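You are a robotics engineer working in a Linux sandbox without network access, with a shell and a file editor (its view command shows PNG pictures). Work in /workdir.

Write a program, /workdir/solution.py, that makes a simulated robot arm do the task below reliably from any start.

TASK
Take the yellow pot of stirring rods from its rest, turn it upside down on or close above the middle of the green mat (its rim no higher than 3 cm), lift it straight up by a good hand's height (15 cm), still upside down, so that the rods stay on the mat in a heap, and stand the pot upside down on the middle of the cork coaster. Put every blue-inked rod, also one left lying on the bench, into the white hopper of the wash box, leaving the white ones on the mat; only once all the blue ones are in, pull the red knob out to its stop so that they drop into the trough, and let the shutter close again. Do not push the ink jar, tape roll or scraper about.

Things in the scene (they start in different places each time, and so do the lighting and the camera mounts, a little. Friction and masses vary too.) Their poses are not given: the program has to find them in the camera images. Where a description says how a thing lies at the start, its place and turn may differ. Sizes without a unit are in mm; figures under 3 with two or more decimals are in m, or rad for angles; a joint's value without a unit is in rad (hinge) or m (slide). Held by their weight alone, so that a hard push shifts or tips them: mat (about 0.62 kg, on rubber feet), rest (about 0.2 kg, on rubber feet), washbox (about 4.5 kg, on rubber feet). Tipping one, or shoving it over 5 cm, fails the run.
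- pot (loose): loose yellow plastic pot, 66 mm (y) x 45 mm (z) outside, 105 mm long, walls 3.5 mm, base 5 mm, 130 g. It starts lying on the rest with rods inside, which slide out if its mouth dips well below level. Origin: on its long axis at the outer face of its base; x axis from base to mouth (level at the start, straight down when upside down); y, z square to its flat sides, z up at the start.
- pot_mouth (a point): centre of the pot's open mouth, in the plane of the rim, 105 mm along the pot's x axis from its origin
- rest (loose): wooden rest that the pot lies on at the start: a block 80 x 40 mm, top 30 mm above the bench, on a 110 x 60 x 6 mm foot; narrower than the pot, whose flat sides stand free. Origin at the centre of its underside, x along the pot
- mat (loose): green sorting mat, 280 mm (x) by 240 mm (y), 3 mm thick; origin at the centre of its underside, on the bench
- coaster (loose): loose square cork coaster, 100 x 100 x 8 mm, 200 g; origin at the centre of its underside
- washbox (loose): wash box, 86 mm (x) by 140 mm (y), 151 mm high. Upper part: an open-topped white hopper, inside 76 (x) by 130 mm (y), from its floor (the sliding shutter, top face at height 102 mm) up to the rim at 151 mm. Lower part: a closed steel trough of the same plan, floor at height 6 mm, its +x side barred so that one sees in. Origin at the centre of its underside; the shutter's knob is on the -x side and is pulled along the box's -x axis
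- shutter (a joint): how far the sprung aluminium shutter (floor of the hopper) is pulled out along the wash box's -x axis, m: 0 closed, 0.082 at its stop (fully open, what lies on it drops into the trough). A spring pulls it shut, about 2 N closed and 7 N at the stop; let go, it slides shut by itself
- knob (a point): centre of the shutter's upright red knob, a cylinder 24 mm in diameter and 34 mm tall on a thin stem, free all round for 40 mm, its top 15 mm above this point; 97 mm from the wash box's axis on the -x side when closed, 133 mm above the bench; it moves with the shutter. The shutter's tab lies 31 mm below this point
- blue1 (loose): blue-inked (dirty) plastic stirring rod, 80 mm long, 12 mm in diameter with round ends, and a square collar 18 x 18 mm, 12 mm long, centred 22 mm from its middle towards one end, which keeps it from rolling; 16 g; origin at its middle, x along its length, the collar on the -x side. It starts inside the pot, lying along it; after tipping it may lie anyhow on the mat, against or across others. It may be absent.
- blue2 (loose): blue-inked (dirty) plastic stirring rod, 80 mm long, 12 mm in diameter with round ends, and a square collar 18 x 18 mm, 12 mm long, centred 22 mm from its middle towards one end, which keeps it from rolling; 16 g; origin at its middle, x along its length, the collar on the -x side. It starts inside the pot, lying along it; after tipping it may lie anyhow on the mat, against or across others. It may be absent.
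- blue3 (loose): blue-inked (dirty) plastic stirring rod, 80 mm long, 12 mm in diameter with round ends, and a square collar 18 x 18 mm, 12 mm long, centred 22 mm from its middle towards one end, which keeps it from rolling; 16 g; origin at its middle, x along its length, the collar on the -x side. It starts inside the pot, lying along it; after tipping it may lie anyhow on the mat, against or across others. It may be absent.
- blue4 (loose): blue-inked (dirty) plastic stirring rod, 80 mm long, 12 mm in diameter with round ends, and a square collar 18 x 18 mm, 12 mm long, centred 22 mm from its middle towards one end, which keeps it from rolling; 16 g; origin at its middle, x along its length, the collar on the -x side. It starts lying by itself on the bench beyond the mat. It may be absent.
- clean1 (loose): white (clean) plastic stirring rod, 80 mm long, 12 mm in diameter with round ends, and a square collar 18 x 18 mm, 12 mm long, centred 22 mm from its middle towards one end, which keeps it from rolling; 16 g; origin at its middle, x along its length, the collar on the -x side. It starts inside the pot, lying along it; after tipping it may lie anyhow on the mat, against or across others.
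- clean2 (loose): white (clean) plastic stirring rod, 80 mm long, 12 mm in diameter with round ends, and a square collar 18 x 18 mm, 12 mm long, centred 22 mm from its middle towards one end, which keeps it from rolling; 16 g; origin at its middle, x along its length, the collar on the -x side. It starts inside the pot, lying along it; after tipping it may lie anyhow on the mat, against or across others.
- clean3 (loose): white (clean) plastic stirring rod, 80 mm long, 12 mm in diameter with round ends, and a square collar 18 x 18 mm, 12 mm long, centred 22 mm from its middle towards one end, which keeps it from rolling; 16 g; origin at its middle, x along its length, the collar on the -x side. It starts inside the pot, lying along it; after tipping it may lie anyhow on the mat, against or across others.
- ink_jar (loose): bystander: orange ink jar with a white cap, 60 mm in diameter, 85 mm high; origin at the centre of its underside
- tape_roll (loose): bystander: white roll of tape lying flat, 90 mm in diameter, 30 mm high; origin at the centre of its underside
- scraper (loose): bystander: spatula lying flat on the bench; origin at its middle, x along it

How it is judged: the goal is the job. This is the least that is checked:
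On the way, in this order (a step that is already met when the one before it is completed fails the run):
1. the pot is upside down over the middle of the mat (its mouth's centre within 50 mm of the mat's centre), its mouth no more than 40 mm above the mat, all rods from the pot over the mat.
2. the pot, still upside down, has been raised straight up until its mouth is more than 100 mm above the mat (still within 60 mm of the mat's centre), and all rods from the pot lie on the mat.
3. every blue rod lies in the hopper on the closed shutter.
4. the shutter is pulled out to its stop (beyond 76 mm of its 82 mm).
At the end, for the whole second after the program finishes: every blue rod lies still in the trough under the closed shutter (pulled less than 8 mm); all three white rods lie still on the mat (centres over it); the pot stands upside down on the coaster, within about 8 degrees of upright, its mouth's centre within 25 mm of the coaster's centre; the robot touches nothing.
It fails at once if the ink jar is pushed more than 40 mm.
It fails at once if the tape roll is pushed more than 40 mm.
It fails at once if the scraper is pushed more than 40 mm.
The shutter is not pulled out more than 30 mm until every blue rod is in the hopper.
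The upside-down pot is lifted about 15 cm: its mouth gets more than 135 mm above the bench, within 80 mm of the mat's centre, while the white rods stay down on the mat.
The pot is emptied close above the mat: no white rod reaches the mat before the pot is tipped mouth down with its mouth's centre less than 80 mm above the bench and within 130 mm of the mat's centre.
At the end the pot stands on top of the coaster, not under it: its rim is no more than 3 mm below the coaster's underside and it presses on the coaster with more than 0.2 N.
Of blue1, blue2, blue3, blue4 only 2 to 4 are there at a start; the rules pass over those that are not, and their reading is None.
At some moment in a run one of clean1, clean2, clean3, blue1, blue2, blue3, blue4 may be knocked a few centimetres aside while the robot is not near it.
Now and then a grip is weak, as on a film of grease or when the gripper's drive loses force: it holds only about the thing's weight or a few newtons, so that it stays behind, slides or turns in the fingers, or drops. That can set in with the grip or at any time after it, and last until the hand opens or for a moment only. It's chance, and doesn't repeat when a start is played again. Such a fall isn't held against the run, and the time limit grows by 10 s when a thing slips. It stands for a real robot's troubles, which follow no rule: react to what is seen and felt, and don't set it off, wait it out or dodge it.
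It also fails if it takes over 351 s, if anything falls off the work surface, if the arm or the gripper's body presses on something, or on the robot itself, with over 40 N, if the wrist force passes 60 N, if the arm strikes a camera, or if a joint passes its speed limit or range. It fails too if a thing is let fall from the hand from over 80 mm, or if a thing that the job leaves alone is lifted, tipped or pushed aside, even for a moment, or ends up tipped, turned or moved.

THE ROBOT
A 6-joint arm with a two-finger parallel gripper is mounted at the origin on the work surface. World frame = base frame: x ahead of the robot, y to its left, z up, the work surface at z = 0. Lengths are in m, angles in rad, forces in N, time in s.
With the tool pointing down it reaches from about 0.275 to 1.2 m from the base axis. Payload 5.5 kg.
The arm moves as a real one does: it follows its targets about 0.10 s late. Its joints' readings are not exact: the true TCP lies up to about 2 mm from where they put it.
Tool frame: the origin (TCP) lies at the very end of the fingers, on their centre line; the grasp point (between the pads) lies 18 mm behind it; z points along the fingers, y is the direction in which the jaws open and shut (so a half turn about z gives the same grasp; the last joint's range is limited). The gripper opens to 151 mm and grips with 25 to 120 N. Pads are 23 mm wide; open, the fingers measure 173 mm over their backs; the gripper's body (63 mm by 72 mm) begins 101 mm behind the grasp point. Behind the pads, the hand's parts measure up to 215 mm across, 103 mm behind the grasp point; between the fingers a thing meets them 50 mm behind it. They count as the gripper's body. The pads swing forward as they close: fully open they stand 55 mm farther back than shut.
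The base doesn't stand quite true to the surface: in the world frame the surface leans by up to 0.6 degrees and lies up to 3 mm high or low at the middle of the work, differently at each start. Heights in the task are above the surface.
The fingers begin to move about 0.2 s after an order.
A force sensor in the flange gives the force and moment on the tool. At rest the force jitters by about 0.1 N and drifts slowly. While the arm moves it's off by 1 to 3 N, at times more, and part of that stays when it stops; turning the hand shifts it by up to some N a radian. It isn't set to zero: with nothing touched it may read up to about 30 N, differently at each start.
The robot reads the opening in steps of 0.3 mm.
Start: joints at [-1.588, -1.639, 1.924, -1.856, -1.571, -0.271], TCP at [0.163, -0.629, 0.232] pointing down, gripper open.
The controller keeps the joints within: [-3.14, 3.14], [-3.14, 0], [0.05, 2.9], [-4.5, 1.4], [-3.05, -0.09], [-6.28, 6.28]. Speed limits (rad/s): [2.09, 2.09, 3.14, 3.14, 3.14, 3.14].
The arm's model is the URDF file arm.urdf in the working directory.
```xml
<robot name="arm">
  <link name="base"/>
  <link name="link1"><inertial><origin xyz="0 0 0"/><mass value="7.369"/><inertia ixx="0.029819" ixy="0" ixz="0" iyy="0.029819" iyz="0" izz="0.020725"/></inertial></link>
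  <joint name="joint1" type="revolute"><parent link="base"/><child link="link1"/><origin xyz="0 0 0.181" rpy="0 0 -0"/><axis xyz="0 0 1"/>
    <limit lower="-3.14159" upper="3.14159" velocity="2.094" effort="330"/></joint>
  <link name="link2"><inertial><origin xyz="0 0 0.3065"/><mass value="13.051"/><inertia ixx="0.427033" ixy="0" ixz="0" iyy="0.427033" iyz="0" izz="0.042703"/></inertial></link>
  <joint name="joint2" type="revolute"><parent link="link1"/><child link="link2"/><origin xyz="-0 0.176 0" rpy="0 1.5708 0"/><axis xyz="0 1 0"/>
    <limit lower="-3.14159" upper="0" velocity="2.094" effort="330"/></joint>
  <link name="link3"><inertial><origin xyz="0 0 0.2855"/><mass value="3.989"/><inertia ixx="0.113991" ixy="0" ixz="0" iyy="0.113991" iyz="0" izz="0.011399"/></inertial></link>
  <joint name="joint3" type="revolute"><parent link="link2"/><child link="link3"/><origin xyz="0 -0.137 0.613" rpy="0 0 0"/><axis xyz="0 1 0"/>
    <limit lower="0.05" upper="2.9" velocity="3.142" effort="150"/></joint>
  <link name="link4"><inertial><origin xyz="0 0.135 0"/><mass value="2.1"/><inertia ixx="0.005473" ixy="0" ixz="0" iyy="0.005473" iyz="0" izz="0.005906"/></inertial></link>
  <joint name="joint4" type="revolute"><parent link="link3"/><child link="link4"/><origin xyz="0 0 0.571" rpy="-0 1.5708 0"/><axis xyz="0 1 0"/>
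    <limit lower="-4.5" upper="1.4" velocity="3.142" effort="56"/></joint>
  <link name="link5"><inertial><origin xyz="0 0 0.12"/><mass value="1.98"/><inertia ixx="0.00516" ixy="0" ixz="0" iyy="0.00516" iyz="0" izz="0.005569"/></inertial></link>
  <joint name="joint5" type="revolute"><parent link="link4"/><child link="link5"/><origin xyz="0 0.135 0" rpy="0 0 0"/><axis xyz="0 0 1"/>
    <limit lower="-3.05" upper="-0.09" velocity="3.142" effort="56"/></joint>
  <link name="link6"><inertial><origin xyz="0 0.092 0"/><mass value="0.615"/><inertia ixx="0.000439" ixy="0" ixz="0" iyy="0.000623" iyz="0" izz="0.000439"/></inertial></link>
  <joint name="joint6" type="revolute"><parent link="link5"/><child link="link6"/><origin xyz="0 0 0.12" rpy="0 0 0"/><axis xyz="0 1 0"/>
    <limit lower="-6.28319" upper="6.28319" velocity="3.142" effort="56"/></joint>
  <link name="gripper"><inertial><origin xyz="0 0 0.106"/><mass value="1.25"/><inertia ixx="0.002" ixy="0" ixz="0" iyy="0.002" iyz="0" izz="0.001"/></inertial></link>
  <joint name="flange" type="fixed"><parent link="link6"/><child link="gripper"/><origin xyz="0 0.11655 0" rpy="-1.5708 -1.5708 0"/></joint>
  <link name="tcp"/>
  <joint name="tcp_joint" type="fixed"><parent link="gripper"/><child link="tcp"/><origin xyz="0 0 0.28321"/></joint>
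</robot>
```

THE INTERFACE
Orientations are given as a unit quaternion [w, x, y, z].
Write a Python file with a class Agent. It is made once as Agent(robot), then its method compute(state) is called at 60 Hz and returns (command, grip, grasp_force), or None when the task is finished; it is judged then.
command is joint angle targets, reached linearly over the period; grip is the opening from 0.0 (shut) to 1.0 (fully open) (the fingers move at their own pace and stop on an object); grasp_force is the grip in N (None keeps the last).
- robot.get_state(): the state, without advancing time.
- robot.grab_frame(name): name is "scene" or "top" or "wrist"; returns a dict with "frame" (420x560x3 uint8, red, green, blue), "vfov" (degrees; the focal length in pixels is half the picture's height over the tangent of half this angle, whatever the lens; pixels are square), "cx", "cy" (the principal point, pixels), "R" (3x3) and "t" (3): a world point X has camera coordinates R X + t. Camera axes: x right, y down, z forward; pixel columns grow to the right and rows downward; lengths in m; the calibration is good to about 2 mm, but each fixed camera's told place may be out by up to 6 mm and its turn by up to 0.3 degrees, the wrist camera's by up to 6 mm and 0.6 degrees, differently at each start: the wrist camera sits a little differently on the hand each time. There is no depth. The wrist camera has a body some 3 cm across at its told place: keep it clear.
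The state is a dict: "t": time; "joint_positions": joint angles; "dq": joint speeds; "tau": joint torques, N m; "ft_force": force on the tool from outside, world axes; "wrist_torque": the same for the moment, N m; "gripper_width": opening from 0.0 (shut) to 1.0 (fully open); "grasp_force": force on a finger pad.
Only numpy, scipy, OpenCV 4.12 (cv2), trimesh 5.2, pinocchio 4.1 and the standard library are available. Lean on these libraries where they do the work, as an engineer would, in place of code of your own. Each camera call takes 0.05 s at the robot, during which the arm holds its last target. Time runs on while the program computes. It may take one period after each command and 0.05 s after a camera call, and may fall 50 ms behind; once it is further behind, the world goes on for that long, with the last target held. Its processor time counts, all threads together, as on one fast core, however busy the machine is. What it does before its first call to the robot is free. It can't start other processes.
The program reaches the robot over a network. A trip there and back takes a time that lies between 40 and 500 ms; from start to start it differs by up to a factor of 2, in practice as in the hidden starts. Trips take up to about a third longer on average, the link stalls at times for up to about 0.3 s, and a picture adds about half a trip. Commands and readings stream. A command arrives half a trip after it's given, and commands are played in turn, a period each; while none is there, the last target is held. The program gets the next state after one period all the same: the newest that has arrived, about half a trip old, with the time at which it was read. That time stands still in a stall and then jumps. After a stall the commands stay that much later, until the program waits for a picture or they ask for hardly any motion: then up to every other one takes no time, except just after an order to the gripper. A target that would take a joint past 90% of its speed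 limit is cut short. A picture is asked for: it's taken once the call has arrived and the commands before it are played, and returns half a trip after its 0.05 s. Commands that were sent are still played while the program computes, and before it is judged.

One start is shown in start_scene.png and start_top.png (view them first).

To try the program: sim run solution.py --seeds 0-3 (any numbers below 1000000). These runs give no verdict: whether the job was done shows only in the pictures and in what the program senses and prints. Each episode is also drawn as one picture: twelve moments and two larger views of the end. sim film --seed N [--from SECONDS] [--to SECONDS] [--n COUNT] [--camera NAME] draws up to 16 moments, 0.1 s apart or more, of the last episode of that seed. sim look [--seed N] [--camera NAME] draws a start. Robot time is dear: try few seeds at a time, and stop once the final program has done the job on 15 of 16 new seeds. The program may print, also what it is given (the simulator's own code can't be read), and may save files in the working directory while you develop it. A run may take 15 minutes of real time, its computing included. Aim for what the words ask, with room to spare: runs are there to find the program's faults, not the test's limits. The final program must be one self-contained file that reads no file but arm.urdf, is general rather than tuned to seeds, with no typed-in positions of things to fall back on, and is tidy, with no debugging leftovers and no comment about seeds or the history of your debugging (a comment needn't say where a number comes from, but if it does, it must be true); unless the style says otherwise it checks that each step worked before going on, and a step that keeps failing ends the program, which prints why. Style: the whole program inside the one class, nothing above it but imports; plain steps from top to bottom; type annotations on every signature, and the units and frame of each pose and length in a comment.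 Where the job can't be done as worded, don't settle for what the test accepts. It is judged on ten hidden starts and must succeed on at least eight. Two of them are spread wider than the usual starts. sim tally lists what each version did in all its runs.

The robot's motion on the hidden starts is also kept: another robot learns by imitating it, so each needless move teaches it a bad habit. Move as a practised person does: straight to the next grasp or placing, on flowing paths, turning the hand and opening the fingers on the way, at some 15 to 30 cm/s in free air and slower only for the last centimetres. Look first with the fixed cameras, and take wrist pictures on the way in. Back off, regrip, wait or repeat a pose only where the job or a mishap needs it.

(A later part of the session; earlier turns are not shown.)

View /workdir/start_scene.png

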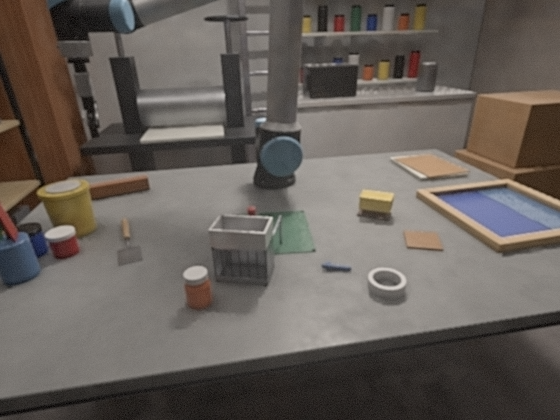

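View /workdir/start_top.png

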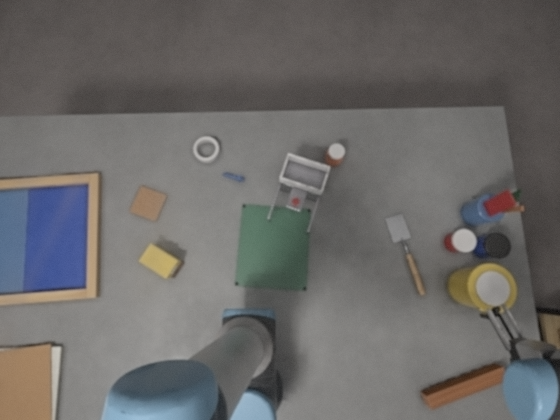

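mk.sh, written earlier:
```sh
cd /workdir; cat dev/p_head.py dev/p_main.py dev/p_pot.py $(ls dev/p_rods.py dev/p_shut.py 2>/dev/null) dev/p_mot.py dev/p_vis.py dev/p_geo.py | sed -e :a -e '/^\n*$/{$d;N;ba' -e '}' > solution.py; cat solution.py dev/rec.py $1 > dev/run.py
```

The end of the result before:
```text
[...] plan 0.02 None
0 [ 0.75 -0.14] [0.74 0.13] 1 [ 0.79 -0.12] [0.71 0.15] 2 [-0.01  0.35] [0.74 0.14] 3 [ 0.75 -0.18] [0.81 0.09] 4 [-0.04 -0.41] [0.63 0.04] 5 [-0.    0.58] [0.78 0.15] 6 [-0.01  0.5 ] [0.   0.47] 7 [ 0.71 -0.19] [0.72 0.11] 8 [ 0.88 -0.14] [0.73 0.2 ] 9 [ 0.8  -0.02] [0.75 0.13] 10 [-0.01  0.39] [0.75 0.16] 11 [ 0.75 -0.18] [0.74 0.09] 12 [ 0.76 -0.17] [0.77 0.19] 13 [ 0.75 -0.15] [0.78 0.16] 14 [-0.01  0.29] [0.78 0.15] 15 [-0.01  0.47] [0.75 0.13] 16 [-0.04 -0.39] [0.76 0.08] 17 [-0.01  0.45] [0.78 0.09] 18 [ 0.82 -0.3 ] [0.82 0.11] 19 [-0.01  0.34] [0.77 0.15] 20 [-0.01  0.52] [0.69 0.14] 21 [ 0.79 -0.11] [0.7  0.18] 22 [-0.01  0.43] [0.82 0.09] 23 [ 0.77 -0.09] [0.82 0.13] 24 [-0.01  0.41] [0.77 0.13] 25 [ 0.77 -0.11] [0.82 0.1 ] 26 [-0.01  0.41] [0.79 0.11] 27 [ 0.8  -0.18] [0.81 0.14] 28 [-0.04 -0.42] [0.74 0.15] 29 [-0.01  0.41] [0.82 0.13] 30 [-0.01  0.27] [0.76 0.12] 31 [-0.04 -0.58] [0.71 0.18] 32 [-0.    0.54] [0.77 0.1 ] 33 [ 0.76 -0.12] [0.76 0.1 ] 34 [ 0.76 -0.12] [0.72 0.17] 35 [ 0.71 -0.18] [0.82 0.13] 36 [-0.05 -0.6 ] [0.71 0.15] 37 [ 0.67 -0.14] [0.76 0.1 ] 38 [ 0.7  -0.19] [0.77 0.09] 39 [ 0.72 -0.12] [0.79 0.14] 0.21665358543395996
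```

```bash
cd /workdir; python - <<'E'
import sys; sys.path.insert(0,'dev')
from ed import *
rep('p_main.py','''        for name, score in scores.items():
            score[np.hypot(grid[..., 0], grid[..., 1]) < self.ARM_ZONE] = -np.inf
''','''        pixels = self.project(view, grid)
        in_view = np.all(np.abs(pixels - view.centre) < view.centre - 35, axis=-1)
        for name, score in scores.items():
            score[~in_view | (np.hypot(grid[..., 0], grid[..., 1]) < self.ARM_ZONE)] = -np.inf
''')
E
sh dev/mk.sh; python dev/t2.py; mv data/r_* data/old/; sim run dev/run.py --seeds 4-5
```

```text
0 [ 0.75 -0.14] [0.74 0.13] 1 [ 0.79 -0.12] [0.71 0.15] 2 [ 0.73 -0.11] [0.74 0.14] 3 [ 0.75 -0.18] [0.81 0.09] 4 [ 0.71 -0.19] [0.63 0.04] 5 [ 0.74 -0.09] [0.78 0.15] 6 [ 0.75 -0.1 ] [0.74 0.13] 7 [ 0.71 -0.19] [0.72 0.11] 8 [ 0.88 -0.14] [0.73 0.2 ] 9 [ 0.8  -0.02] [0.75 0.13] 10 [ 0.74 -0.12] [0.75 0.16] 11 [ 0.75 -0.18] [0.74 0.09] 12 [ 0.76 -0.17] [0.77 0.19] 13 [ 0.75 -0.15] [0.78 0.16] 14 [ 0.73 -0.12] [0.78 0.15] 15 [ 0.78 -0.12] [0.75 0.13] 16 [ 0.75 -0.16] [0.76 0.08] 17 [ 0.76 -0.14] [0.78 0.09] 18 [ 0.82 -0.3 ] [0.82 0.11] 19 [ 0.7  -0.12] [0.77 0.15] 20 [ 0.78 -0.1 ] [0.69 0.14] 21 [ 0.79 -0.11] [0.7  0.18] 22 [ 0.73 -0.13] [0.82 0.09] 23 [ 0.77 -0.09] [0.82 0.13] 24 [ 0.75 -0.16] [0.77 0.13] 25 [ 0.77 -0.11] [0.82 0.1 ] 26 [ 0.7  -0.18] [0.79 0.11] 27 [ 0.8  -0.18] [0.81 0.14] 28 [ 0.74 -0.18] [0.74 0.15] 29 [ 0.7  -0.21] [0.82 0.13] 30 [ 0.72 -0.16] [0.76 0.12] 31 [ 0.74 -0.15] [0.71 0.18] 32 [ 0.73 -0.14] [0.77 0.1 ] 33 [ 0.76 -0.12] [0.76 0.1 ] 34 [ 0.76 -0.12] [0.72 0.17] 35 [ 0.71 -0.18] [0.82 0.13] 36 [ 0.77 -0.08] [0.71 0.15] 37 [ 0.67 -0.14] [0.76 0.1 ] 38 [ 0.7  -0.19] [0.77 0.09] 39 [ 0.72 -0.12] [0.79 0.14] 0.20395374298095703
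seed 4: ran (72.79 s, 1.27 s of it while the program computed)
  peaks (forces smoothed over 0.04 s; joint_speed as a share of its limit): {'wrist_N': 20.78, 'joint_speed': 0.77}
  printed:
    data/r_1799219833_17b7.pkl
    10.3 inhand 20.1 [ 45.6  -0.  -37.2] yaw 42.0 bench [-0.4  -0.04] 4.8 7
    14.1 inhand 20.4 [ 45.5   0.  -36.4] yaw 42.0 bench [-0.4  -0.04] 4.8 7
    17.2 creep hit, left [ 0.   0.  -7.8  0.   0. ]
    21.2 rods 2 b1.5[28,16] b1.3[10,28] b1.3[9,11] b1.1[9,25] w1.6[9,6] w1.4[10,6]
    21.2 pick blue cost 2.0 along -2 open 24 tip 2.3 margin 4.0 slide False
    23.5   width 9.2
    25.4 box shift [ 5.3 -0.2 -0.6] 1.1
    25.4   rod moved in hand [-0.  0. -3.  0.  0.  6.]
    29.1 rods 2 b1.5[25,21] b1.2[17,21] b1.1[11,26] w1.3[7,6] w1.4[9,7]
    29.1 pick blue cost 3.0 along -24 open 29 tip 1.7 margin 3.5 slide False
    31.4   width 16.3
    33.6   rod moved in hand [  2.   0.   5.  25.   0. -26.]
    37.3 rods 2 b1.5[24,22] b1.3[13,23] w1.4[15,6] w1.1[7,6]
    37.3 pick blue cost 3.4 along 36 open 24 tip 16.6 margin 4.0 slide False
    39.5 s: the blue rod is not held; looking for it.
    41.8 rods 2 b1.5[25,20] b1.1[9,36] w1.2[9,8] w1.4[26,6]
    41.8 pick blue cost 10.3 along 28 open 24 tip 32.7 margin 1.5 slide False
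    44.6 s: the blue rod is not held; looking for it.
    46.8 rods 2 b1.3[13,27] b0.6[17,9] w1.7[10,6] w0.5[10,6]
    46.8 pick blue cost 3.5 along -39 open 24 tip 2.3 margin 4.0 slide False
    49.0 s: the blue rod is not held; looking for it.
    51.4 rods 2 b1.3[24,19] b0.5[15,11] w1.2[12,6] w0.8[7,6]
    51.4 pick blue cost 3.5 along -41 open 24 tip 13.7 margin 4.0 slide False
    53.3   width 14.2
    55.5   rod moved in hand [ 18.   0. -17.  59.   0. -76.]
    59.4 rods 2 b1.4[28,18] w1.6[10,6] w1.6[9,6]
    59.4 pick blue cost 2.4 along -18 open 34 tip 20.0 margin 4.0 slide False
    61.4   width 20.3
    71.2 box shift [-0.   0.3 -0.9] 0.0
    Done: the blue rods are in the trough and the pot stands on the coaster.
seed 5: ran (115.88 s, 2.45 s of it while the program computed)
  peaks (forces smoothed over 0.04 s; joint_speed as a share of its limit): {'wrist_N': 29.32, 'joint_speed': 0.77}
  printed:
    data/r_1799219833_d06c.pkl
    9.4 inhand 20.1 [ 45.2   0.  -36.3] yaw 57.0 bench [-0.28  0.26] 1.8 4
    13.3 inhand 19.9 [ 45.3   0.2 -36.2] yaw 57.0 bench [-0.28  0.26] 1.8 4
    16.2 creep hit, left [ 0.   0.  -9.1  0.   0. ]
    20.3 rods 2 b1.3[29,7] w1.8[11,6] w1.8[10,6] w1.3[9,9]
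    20.3 pick blue cost 2.9 along -22 open 34 tip 23.9 margin 4.0 slide False
    22.5   width 16.0
    25.3 box shift [ 7.1 -0.9 -0.2] -0.1
    25.3   rod moved in hand [-2.  0.  1.  3.  0.  9.]
    28.4 rods 1 b1.3[9,7] w0.5[9,9]
    28.4 pick blue cost 3.5 along -41 open 24 tip 2.3 margin 4.0 slide False
    30.5 s: the blue rod is not held; looking for it.
    33.0 rods 2 b1.2[10,6]
    33.0 pick blue cost 3.5 along -41 open 24 tip 2.3 margin 4.0 slide False
    35.1 s: the blue rod is not held; looking for it.
    37.7 rods 2 b1.2[10,6]
    37.7 pick blue cost 3.5 along -41 open 24 tip 2.3 margin 4.0 slide False
    39.8 s: the blue rod is not held; looking for it.
    42.3 rods 2 b1.3[9,6]
    42.3 pick blue cost 3.5 along -41 open 24 tip 2.3 margin 4.0 slide False
    44.3 s: the blue rod is not held; looking for it.
    46.8 rods 2 b1.3[9,6]
    46.8 pick blue cost 3.5 along -41 open 24 tip 2.3 margin 4.0 slide False
    48.8 s: the blue rod is not held; looking for it.
    51.3 rods 2 b1.3[9,6]
    51.3 pick blue cost 3.5 along -41 open 24 tip 2.3 margin 4.0 slide False
    53.3 s: the blue rod is not held; looking for it.
    56.1 rods 2 b1.2[9,6]
    56.1 pick blue cost 3.5 along -41 open 24 tip 2.3 margin 4.0 slide False
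    58.0 s: the blue rod is not held; looking for it.
    60.5 rods 2 b1.2[9,6]
    60.5 pick blue cost 3.5 along -41 open 24 tip 2.3 margin 4.0 slide False
    62.5 s: the blue rod is not held; looking for it.
    65.1 rods 2 b1.2[13,6]
    65.1 pick blue cost 3.5 along -40 open 24 tip 3.0 margin 4.0 slide False
    67.1 s: the blue rod is not held; looking for it.
    69.7 rods 2 b1.2[9,6]
    69.7 pick blue cost 3.5 along -41 open 24 tip 2.3 margin 4.0 slide False
    71.6 s: the blue rod is not held; looking for it.
    74.2 rods 2 b1.2[11,6] w0.3[9,6]
    74.2 pick blue cost 3.5 along -41 open 24 tip 2.3 margin 4.0 slide False
    76.3 s: the blue rod is not held; looking for it.
    78.9 rods 2 b1.2[14,6]
    78.9 pick blue cost 3.5 along -40 open 24 tip 4.4 margin 4.0 slide False
    81.2 s: the blue rod is not held; looking for it.
    83.8 rods 2 b1.2[10,6]
    83.8 pick blue cost 3.5 along -41 open 24 tip 2.3 margin 4.0 slide False
    85.8 s: the blue rod is not held; looking for it.
    88.5 rods 2 b1.2[14,6]
    88.5 pick blue cost 3.5 along -40 open 24 tip 4.9 margin 4.0 slide False
    90.8 s: the blue rod is not held; looking for it.
    93.4 rods 2 b1.2[10,6]
    93.4 pick blue cost 3.5 along -41 open 24 tip 2.3 margin 4.0 slide False
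    95.4 s: the blue rod is not held; looking for it.
    97.9 rods 2 b1.2[13,6]
    97.9 pick blue cost 3.5 along -40 open 24 tip 2.9 margin 4.0 slide False
    100.1 s: the blue rod is not held; looking for it.
    102.7 rods 2 b1.2[12,6]
    102.7 pick blue cost 3.5 along -40 open 24 tip 2.3 margin 4.0 slide False
    104.7 s: the blue rod is not held; looking for it.
    107.2 rods 2 b1.2[10,6]
    107.2 pick blue cost 3.7 along -41 open 19 tip 2.3 margin 3.5 slide False
    109.3 s: the blue rod is not held; looking for it.
    112.1 rods 2 b1.2[10,6]
    112.1 pick blue cost 3.7 along -41 open 19 tip 2.3 margin 3.5 slide False
    114.0 s: the blue rod is not held; looking for it.
    Stopped at 114.4 s: the blue rods keep getting away.
seed 4 drawn, picture: /workdir/pics/film_12_4.png
seed 5 drawn, picture: /workdir/pics/film_12_5.png
2 run
```

```bash
cd /workdir; cat > dev/t4.py <<'E'
from t3 import *
S,F=load(sys.argv[1]); ims=[]; I=[i for i,f in enumerate(F) if f['tag']=='inspect']; t0,t1=map(float,sys.argv[2:4])
groups=[]
for i in I:
    if groups and groups[-1][-1]==i-1 and len(groups[-1])<2 and F[i]['st']['t']-F[i-1]['st']['t']<1.6: groups[-1].append(i)
    else: groups.append([i])
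for g in groups:
    fs=[F[i] for i in g]
    if not t0<fs[-1]['st']['t']<t1: continue
    vs=[V(f) for f in fs]; p=fs[-1]['p']; c=p[:3]-.04*a.heading(p[3]); c[2]=a.floor_height(c); rods=a.find_rods(vs,c)
    print(fs[-1]['st']['t'],[(v.camera[:3,3]*1e3).round() for v in vs],np.degrees(p[3]))
    for r in rods: print('  ',r.colour,round(r.score,2),((r.ends[:,2]-r.floor)*1e3).round(1),(r.ends[:,:2]*1e3).round(1).ravel())
    ims+=[rodpic(vs[0],rods,c=c),rodpic(vs[-1],rods,c=c)]
sheet(ims,4)
E
python dev/t4.py data/r_1799219833_17b7.pkl 0 100
```

View /workdir/m.png

View /workdir/pics/film_12_5.png

```text
21.2333 [array([411.,  -7., 351.]), array([416., -82., 301.])] 42.04652257925778
   blue 1.45 [22.2 22.1] [437.7 -88.6 471.8 -44.2]
   blue 1.3 [ 9.  27.8] [410.6 -92.  441.1 -49. ]
   blue 1.28 [10.1 12.3] [ 619.6 -103.8  609.8  -48.7]
   blue 1.07 [ 9.  25.4] [375.7 -68.5 418.5 -36.4]
   white 1.61 [9.3 5.8] [421.6 -44.3 466.8 -11.4]
   white 1.39 [8.9 5.8] [436.9 -55.8 479.4 -19.5]
29.1167 [array([ 480., -158.,  351.]), array([434., -98., 300.])] 50.82163187569694
   blue 1.5 [24.3 20.6] [437.2 -88.4 471.8 -44.6]
   blue 1.24 [16.  21.4] [409.6 -93.3 439.8 -46.4]
   blue 1.12 [10.4 26.5] [375.5 -68.4 418.3 -36.2]
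   white 1.26 [6.9 5.8] [435.5 -54.9 479.2 -20. ]
   white 1.37 [9.1 7.1] [421.4 -44.6 467.1 -12.4]
37.2667 [array([ 475., -163.,  351.]), array([ 433., -100.,  300.])] 51.67955461552118
   blue 1.45 [24.2 22.3] [437.  -88.3 471.9 -44.6]
   blue 1.26 [12.8 23.4] [410.1 -92.1 440.1 -46.1]
   white 1.43 [15.3  5.7] [421.6 -45.9 465.3 -12.3]
   white 1.1 [7.5 6. ] [435.9 -56.2 478.4 -19.8]
41.775 [array([ 406., -135.,  350.]), array([452., -77., 300.])] 51.40503670604714
   blue 1.52 [24.6 19.8] [437.6 -87.9 472.1 -44.1]
   blue 1.06 [ 9.3 35.5] [434.3 -52.5 410.7 -96. ]
   white 1.19 [8.8 8.4] [420.7 -44.1 467.  -12.5]
   white 1.36 [25.9  6. ] [440.  -55.  478.5 -19.5]
46.8167 [array([ 359., -200.,  351.]), array([ 395., -134.,  301.])] 61.48159622213828
   blue 1.32 [17.5 25.3] [409.6 -92.7 441.6 -47.4]
   blue 0.59 [20.5  9.9] [437.5 -86.9 471.6 -43.7]
   white 1.69 [9.5 5.7] [421.2 -44.2 466.2 -11.2]
   white 0.54 [9.3 5.9] [434.3 -56.2 477.2 -20.3]
51.3583 [array([ 336., -203.,  350.]), array([ 379., -142.,  301.])] 54.441355611264605
   blue 1.3 [23.8 18.7] [414.8 -89.  445.7 -42.5]
   blue 0.5 [16.6 11.8] [438.7 -85.  473.  -40.9]
   white 1.22 [12.5  5.9] [420.  -44.7 465.1 -12.2]
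   white 0.81 [35.3 23.7] [431.9 -62.6 473.2 -26.5]
59.35 [array([ 480., -157.,  350.]), array([435., -96., 300.])] 52.20015123176229
   blue 1.41 [28.  18.4] [439.9 -88.2 473.3 -44.2]
   white 1.6 [10.7  5.9] [438.3 -54.7 480.1 -17.8]
   white 1.61 [9.3 5.9] [421.  -44.2 466.7 -12.1]
```

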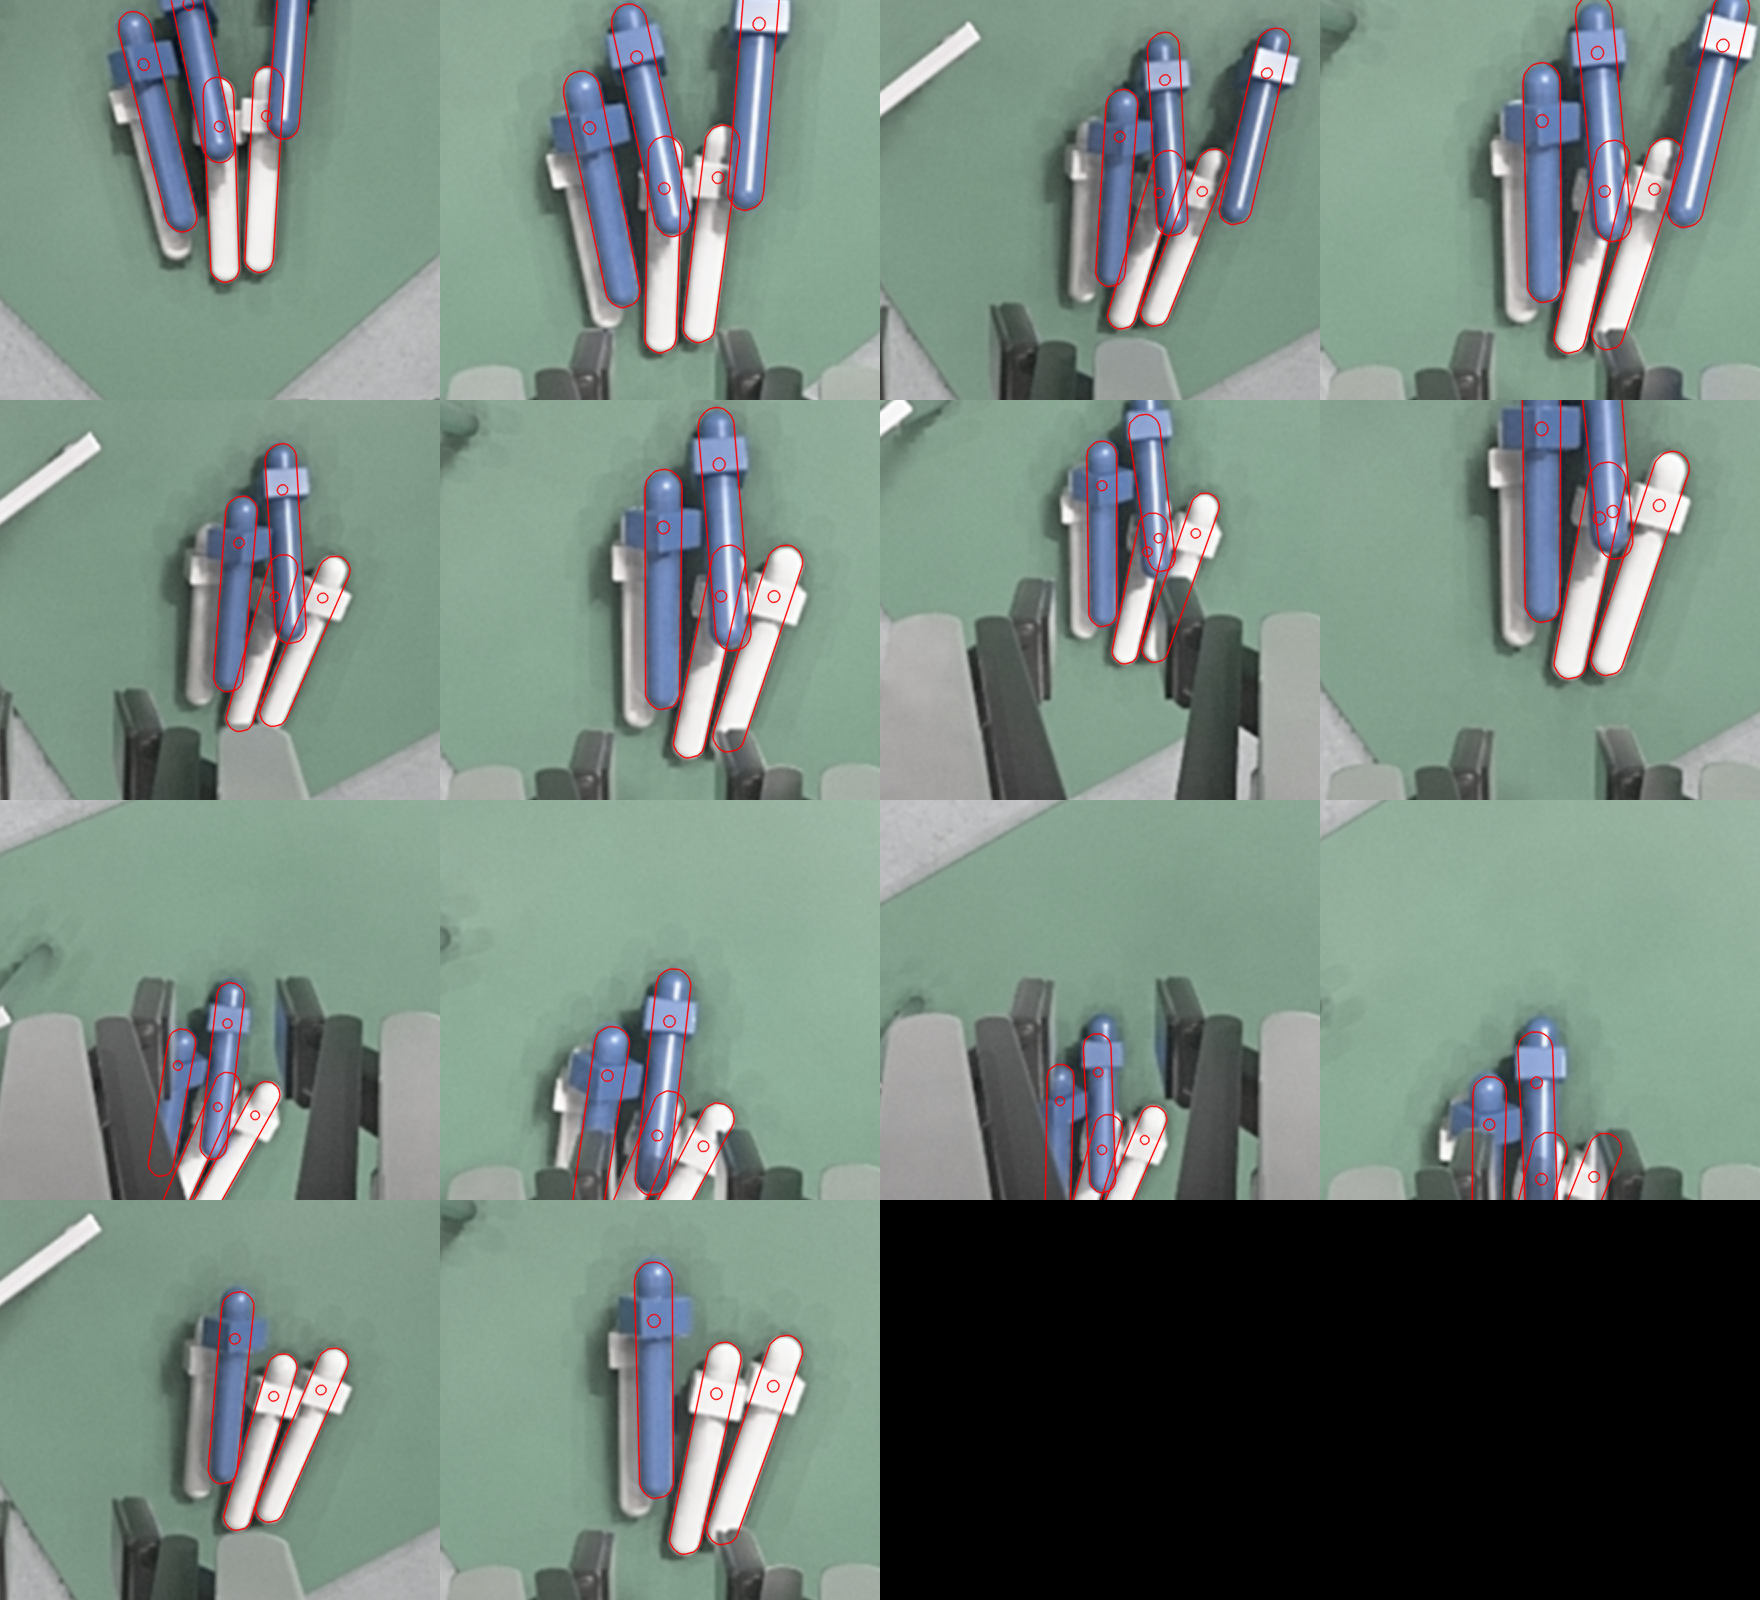

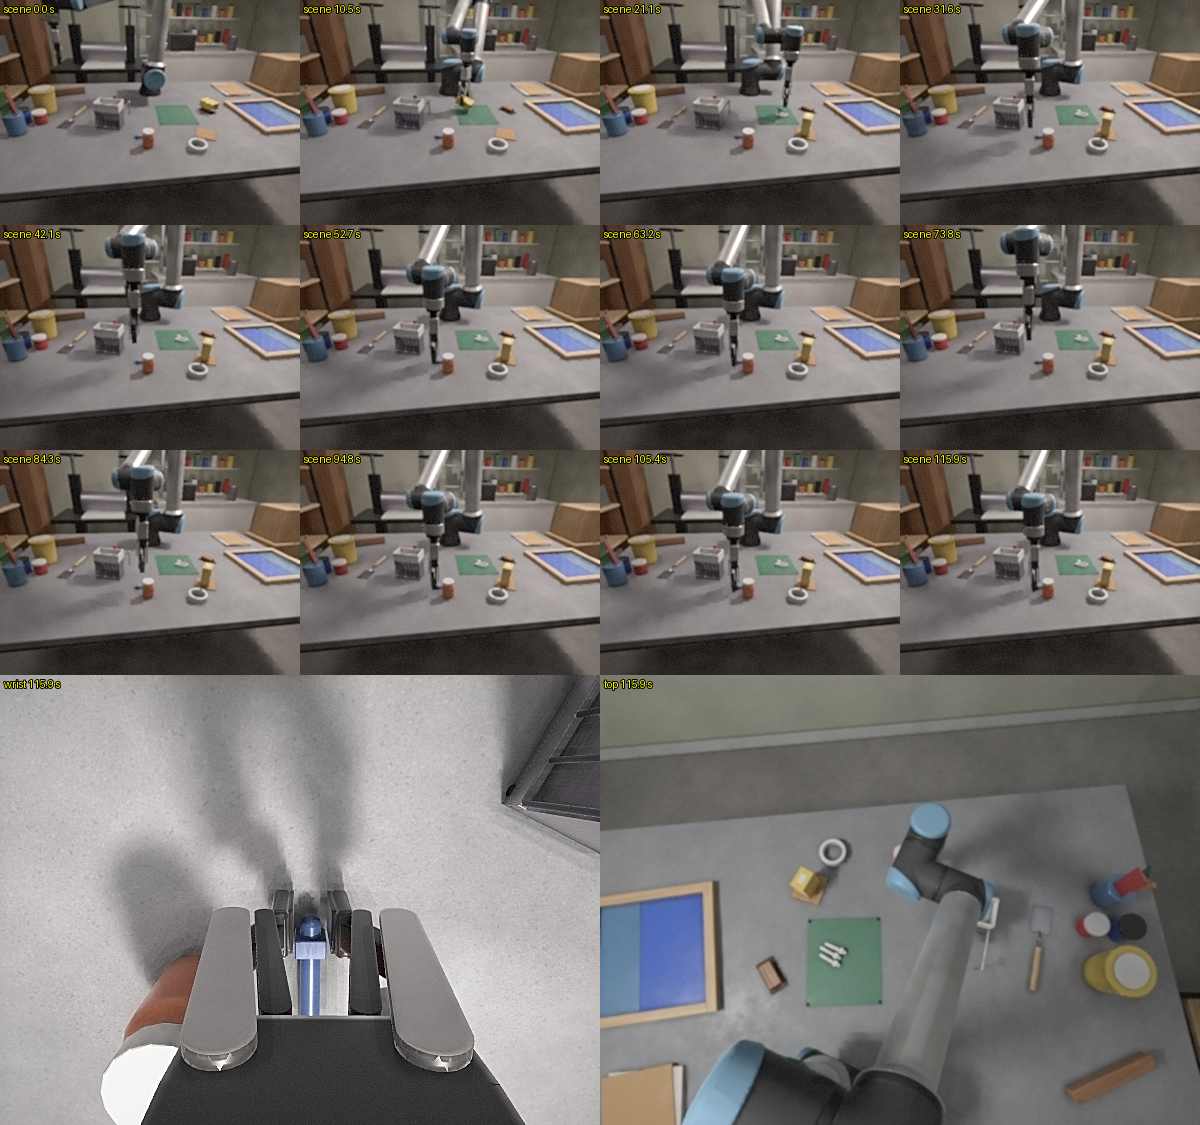

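```bash
cd /workdir; cat > dev/t5.py <<'E'
from t3 import *
S,F=load('data/r_1799219833_17b7.pkl'); I=[i for i,f in enumerate(F) if f['tag']=='inspect']; ims=[]
for g in (I[0:2],I[2:4],I[4:6],I[6:8]):
    vs=[V(F[i]) for i in g]; p=F[g[1]]['p']; c=p[:3]-.04*a.heading(p[3]); c[2]=a.floor_height(c); rods=a.find_rods(vs,c)
    col=[a.rod_colours(v) for v in vs]; print()
    for r in rods:
        for v,e in zip(vs,col): v.layers=np.dstack([v.rgb,e[r.colour]])
        x,s=a.refine_rods(vs,r.ends+np.random.normal(size=(10,2,3))*.001,r.floor,[],np.geomspace(.002,.0002,60)); k=s.argmax()
        print(r.colour,round(r.score,2),((r.ends[:,2]-r.floor)*1e3).round(1),'->',s[k].round(2),((x[k][:,2]-r.floor)*1e3).round(1),(x[k][:,:2]*1e3).round(1).ravel())
    ims+=[rodpic(vs[1],[],c=c),rodpic(vs[1],[],col[1]['white']/2+.5,c=c),rodpic(vs[1],[],col[1]['blue']/2+.5,c=c)]
sheet(ims,3)
E
python dev/t5.py
```

View /workdir/m.png

```text

blue 1.45 [22.2 22.1] -> 1.47 [28.6 17.3] [438.4 -86.3 473.  -43.8]
blue 1.3 [ 9.  27.8] -> 1.29 [ 9.1 28.1] [410.7 -92.1 440.9 -49. ]
blue 1.28 [10.1 12.3] -> 1.28 [10.1 12.6] [ 619.5 -103.8  609.6  -48.7]
blue 1.07 [ 9.  25.4] -> 1.07 [ 9.2 25.4] [375.7 -68.5 418.6 -36.4]
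white 1.61 [9.3 5.8] -> 1.61 [9.2 6.1] [421.9 -44.6 466.6 -11. ]
white 1.39 [8.9 5.8] -> 1.45 [15.4  6. ] [436.5 -54.9 479.3 -20. ]

blue 1.5 [24.3 20.6] -> 1.5 [24.  21.4] [437.  -88.5 471.8 -44.7]
blue 1.24 [16.  21.4] -> 1.23 [10.9 25.5] [409.9 -92.  440.  -47. ]
blue 1.12 [10.4 26.5] -> 1.13 [10.4 26.5] [375.4 -68.4 418.4 -36.2]
white 1.26 [6.9 5.8] -> 1.31 [9.  6.1] [435.4 -55.5 479.  -20.5]
white 1.37 [9.1 7.1] -> 1.37 [9.  6.5] [421.5 -44.6 467.1 -12.2]

blue 1.45 [24.2 22.3] -> 1.47 [23.2 20.8] [437.1 -88.3 471.8 -44.4]
blue 1.26 [12.8 23.4] -> 1.26 [11.1 23.2] [409.3 -92.3 439.6 -46.7]
white 1.43 [15.3  5.7] -> 1.43 [18.7  6. ] [421.6 -46.5 464.9 -13.3]
white 1.1 [7.5 6. ] -> 1.13 [10.  6.] [436.2 -56.7 478.2 -19.9]

blue 1.52 [24.6 19.8] -> 1.52 [24.7 19.7] [437.5 -88.  472.  -44.2]
blue 1.06 [ 9.3 35.5] -> 1.14 [20.1 55.4] [435.  -54.  413.3 -91.6]
white 1.19 [8.8 8.4] -> 1.25 [9. 6.] [421.3 -44.4 467.1 -12.4]
white 1.36 [25.9  6. ] -> 1.33 [25.7  6. ] [439.9 -55.3 478.4 -19.7]
```

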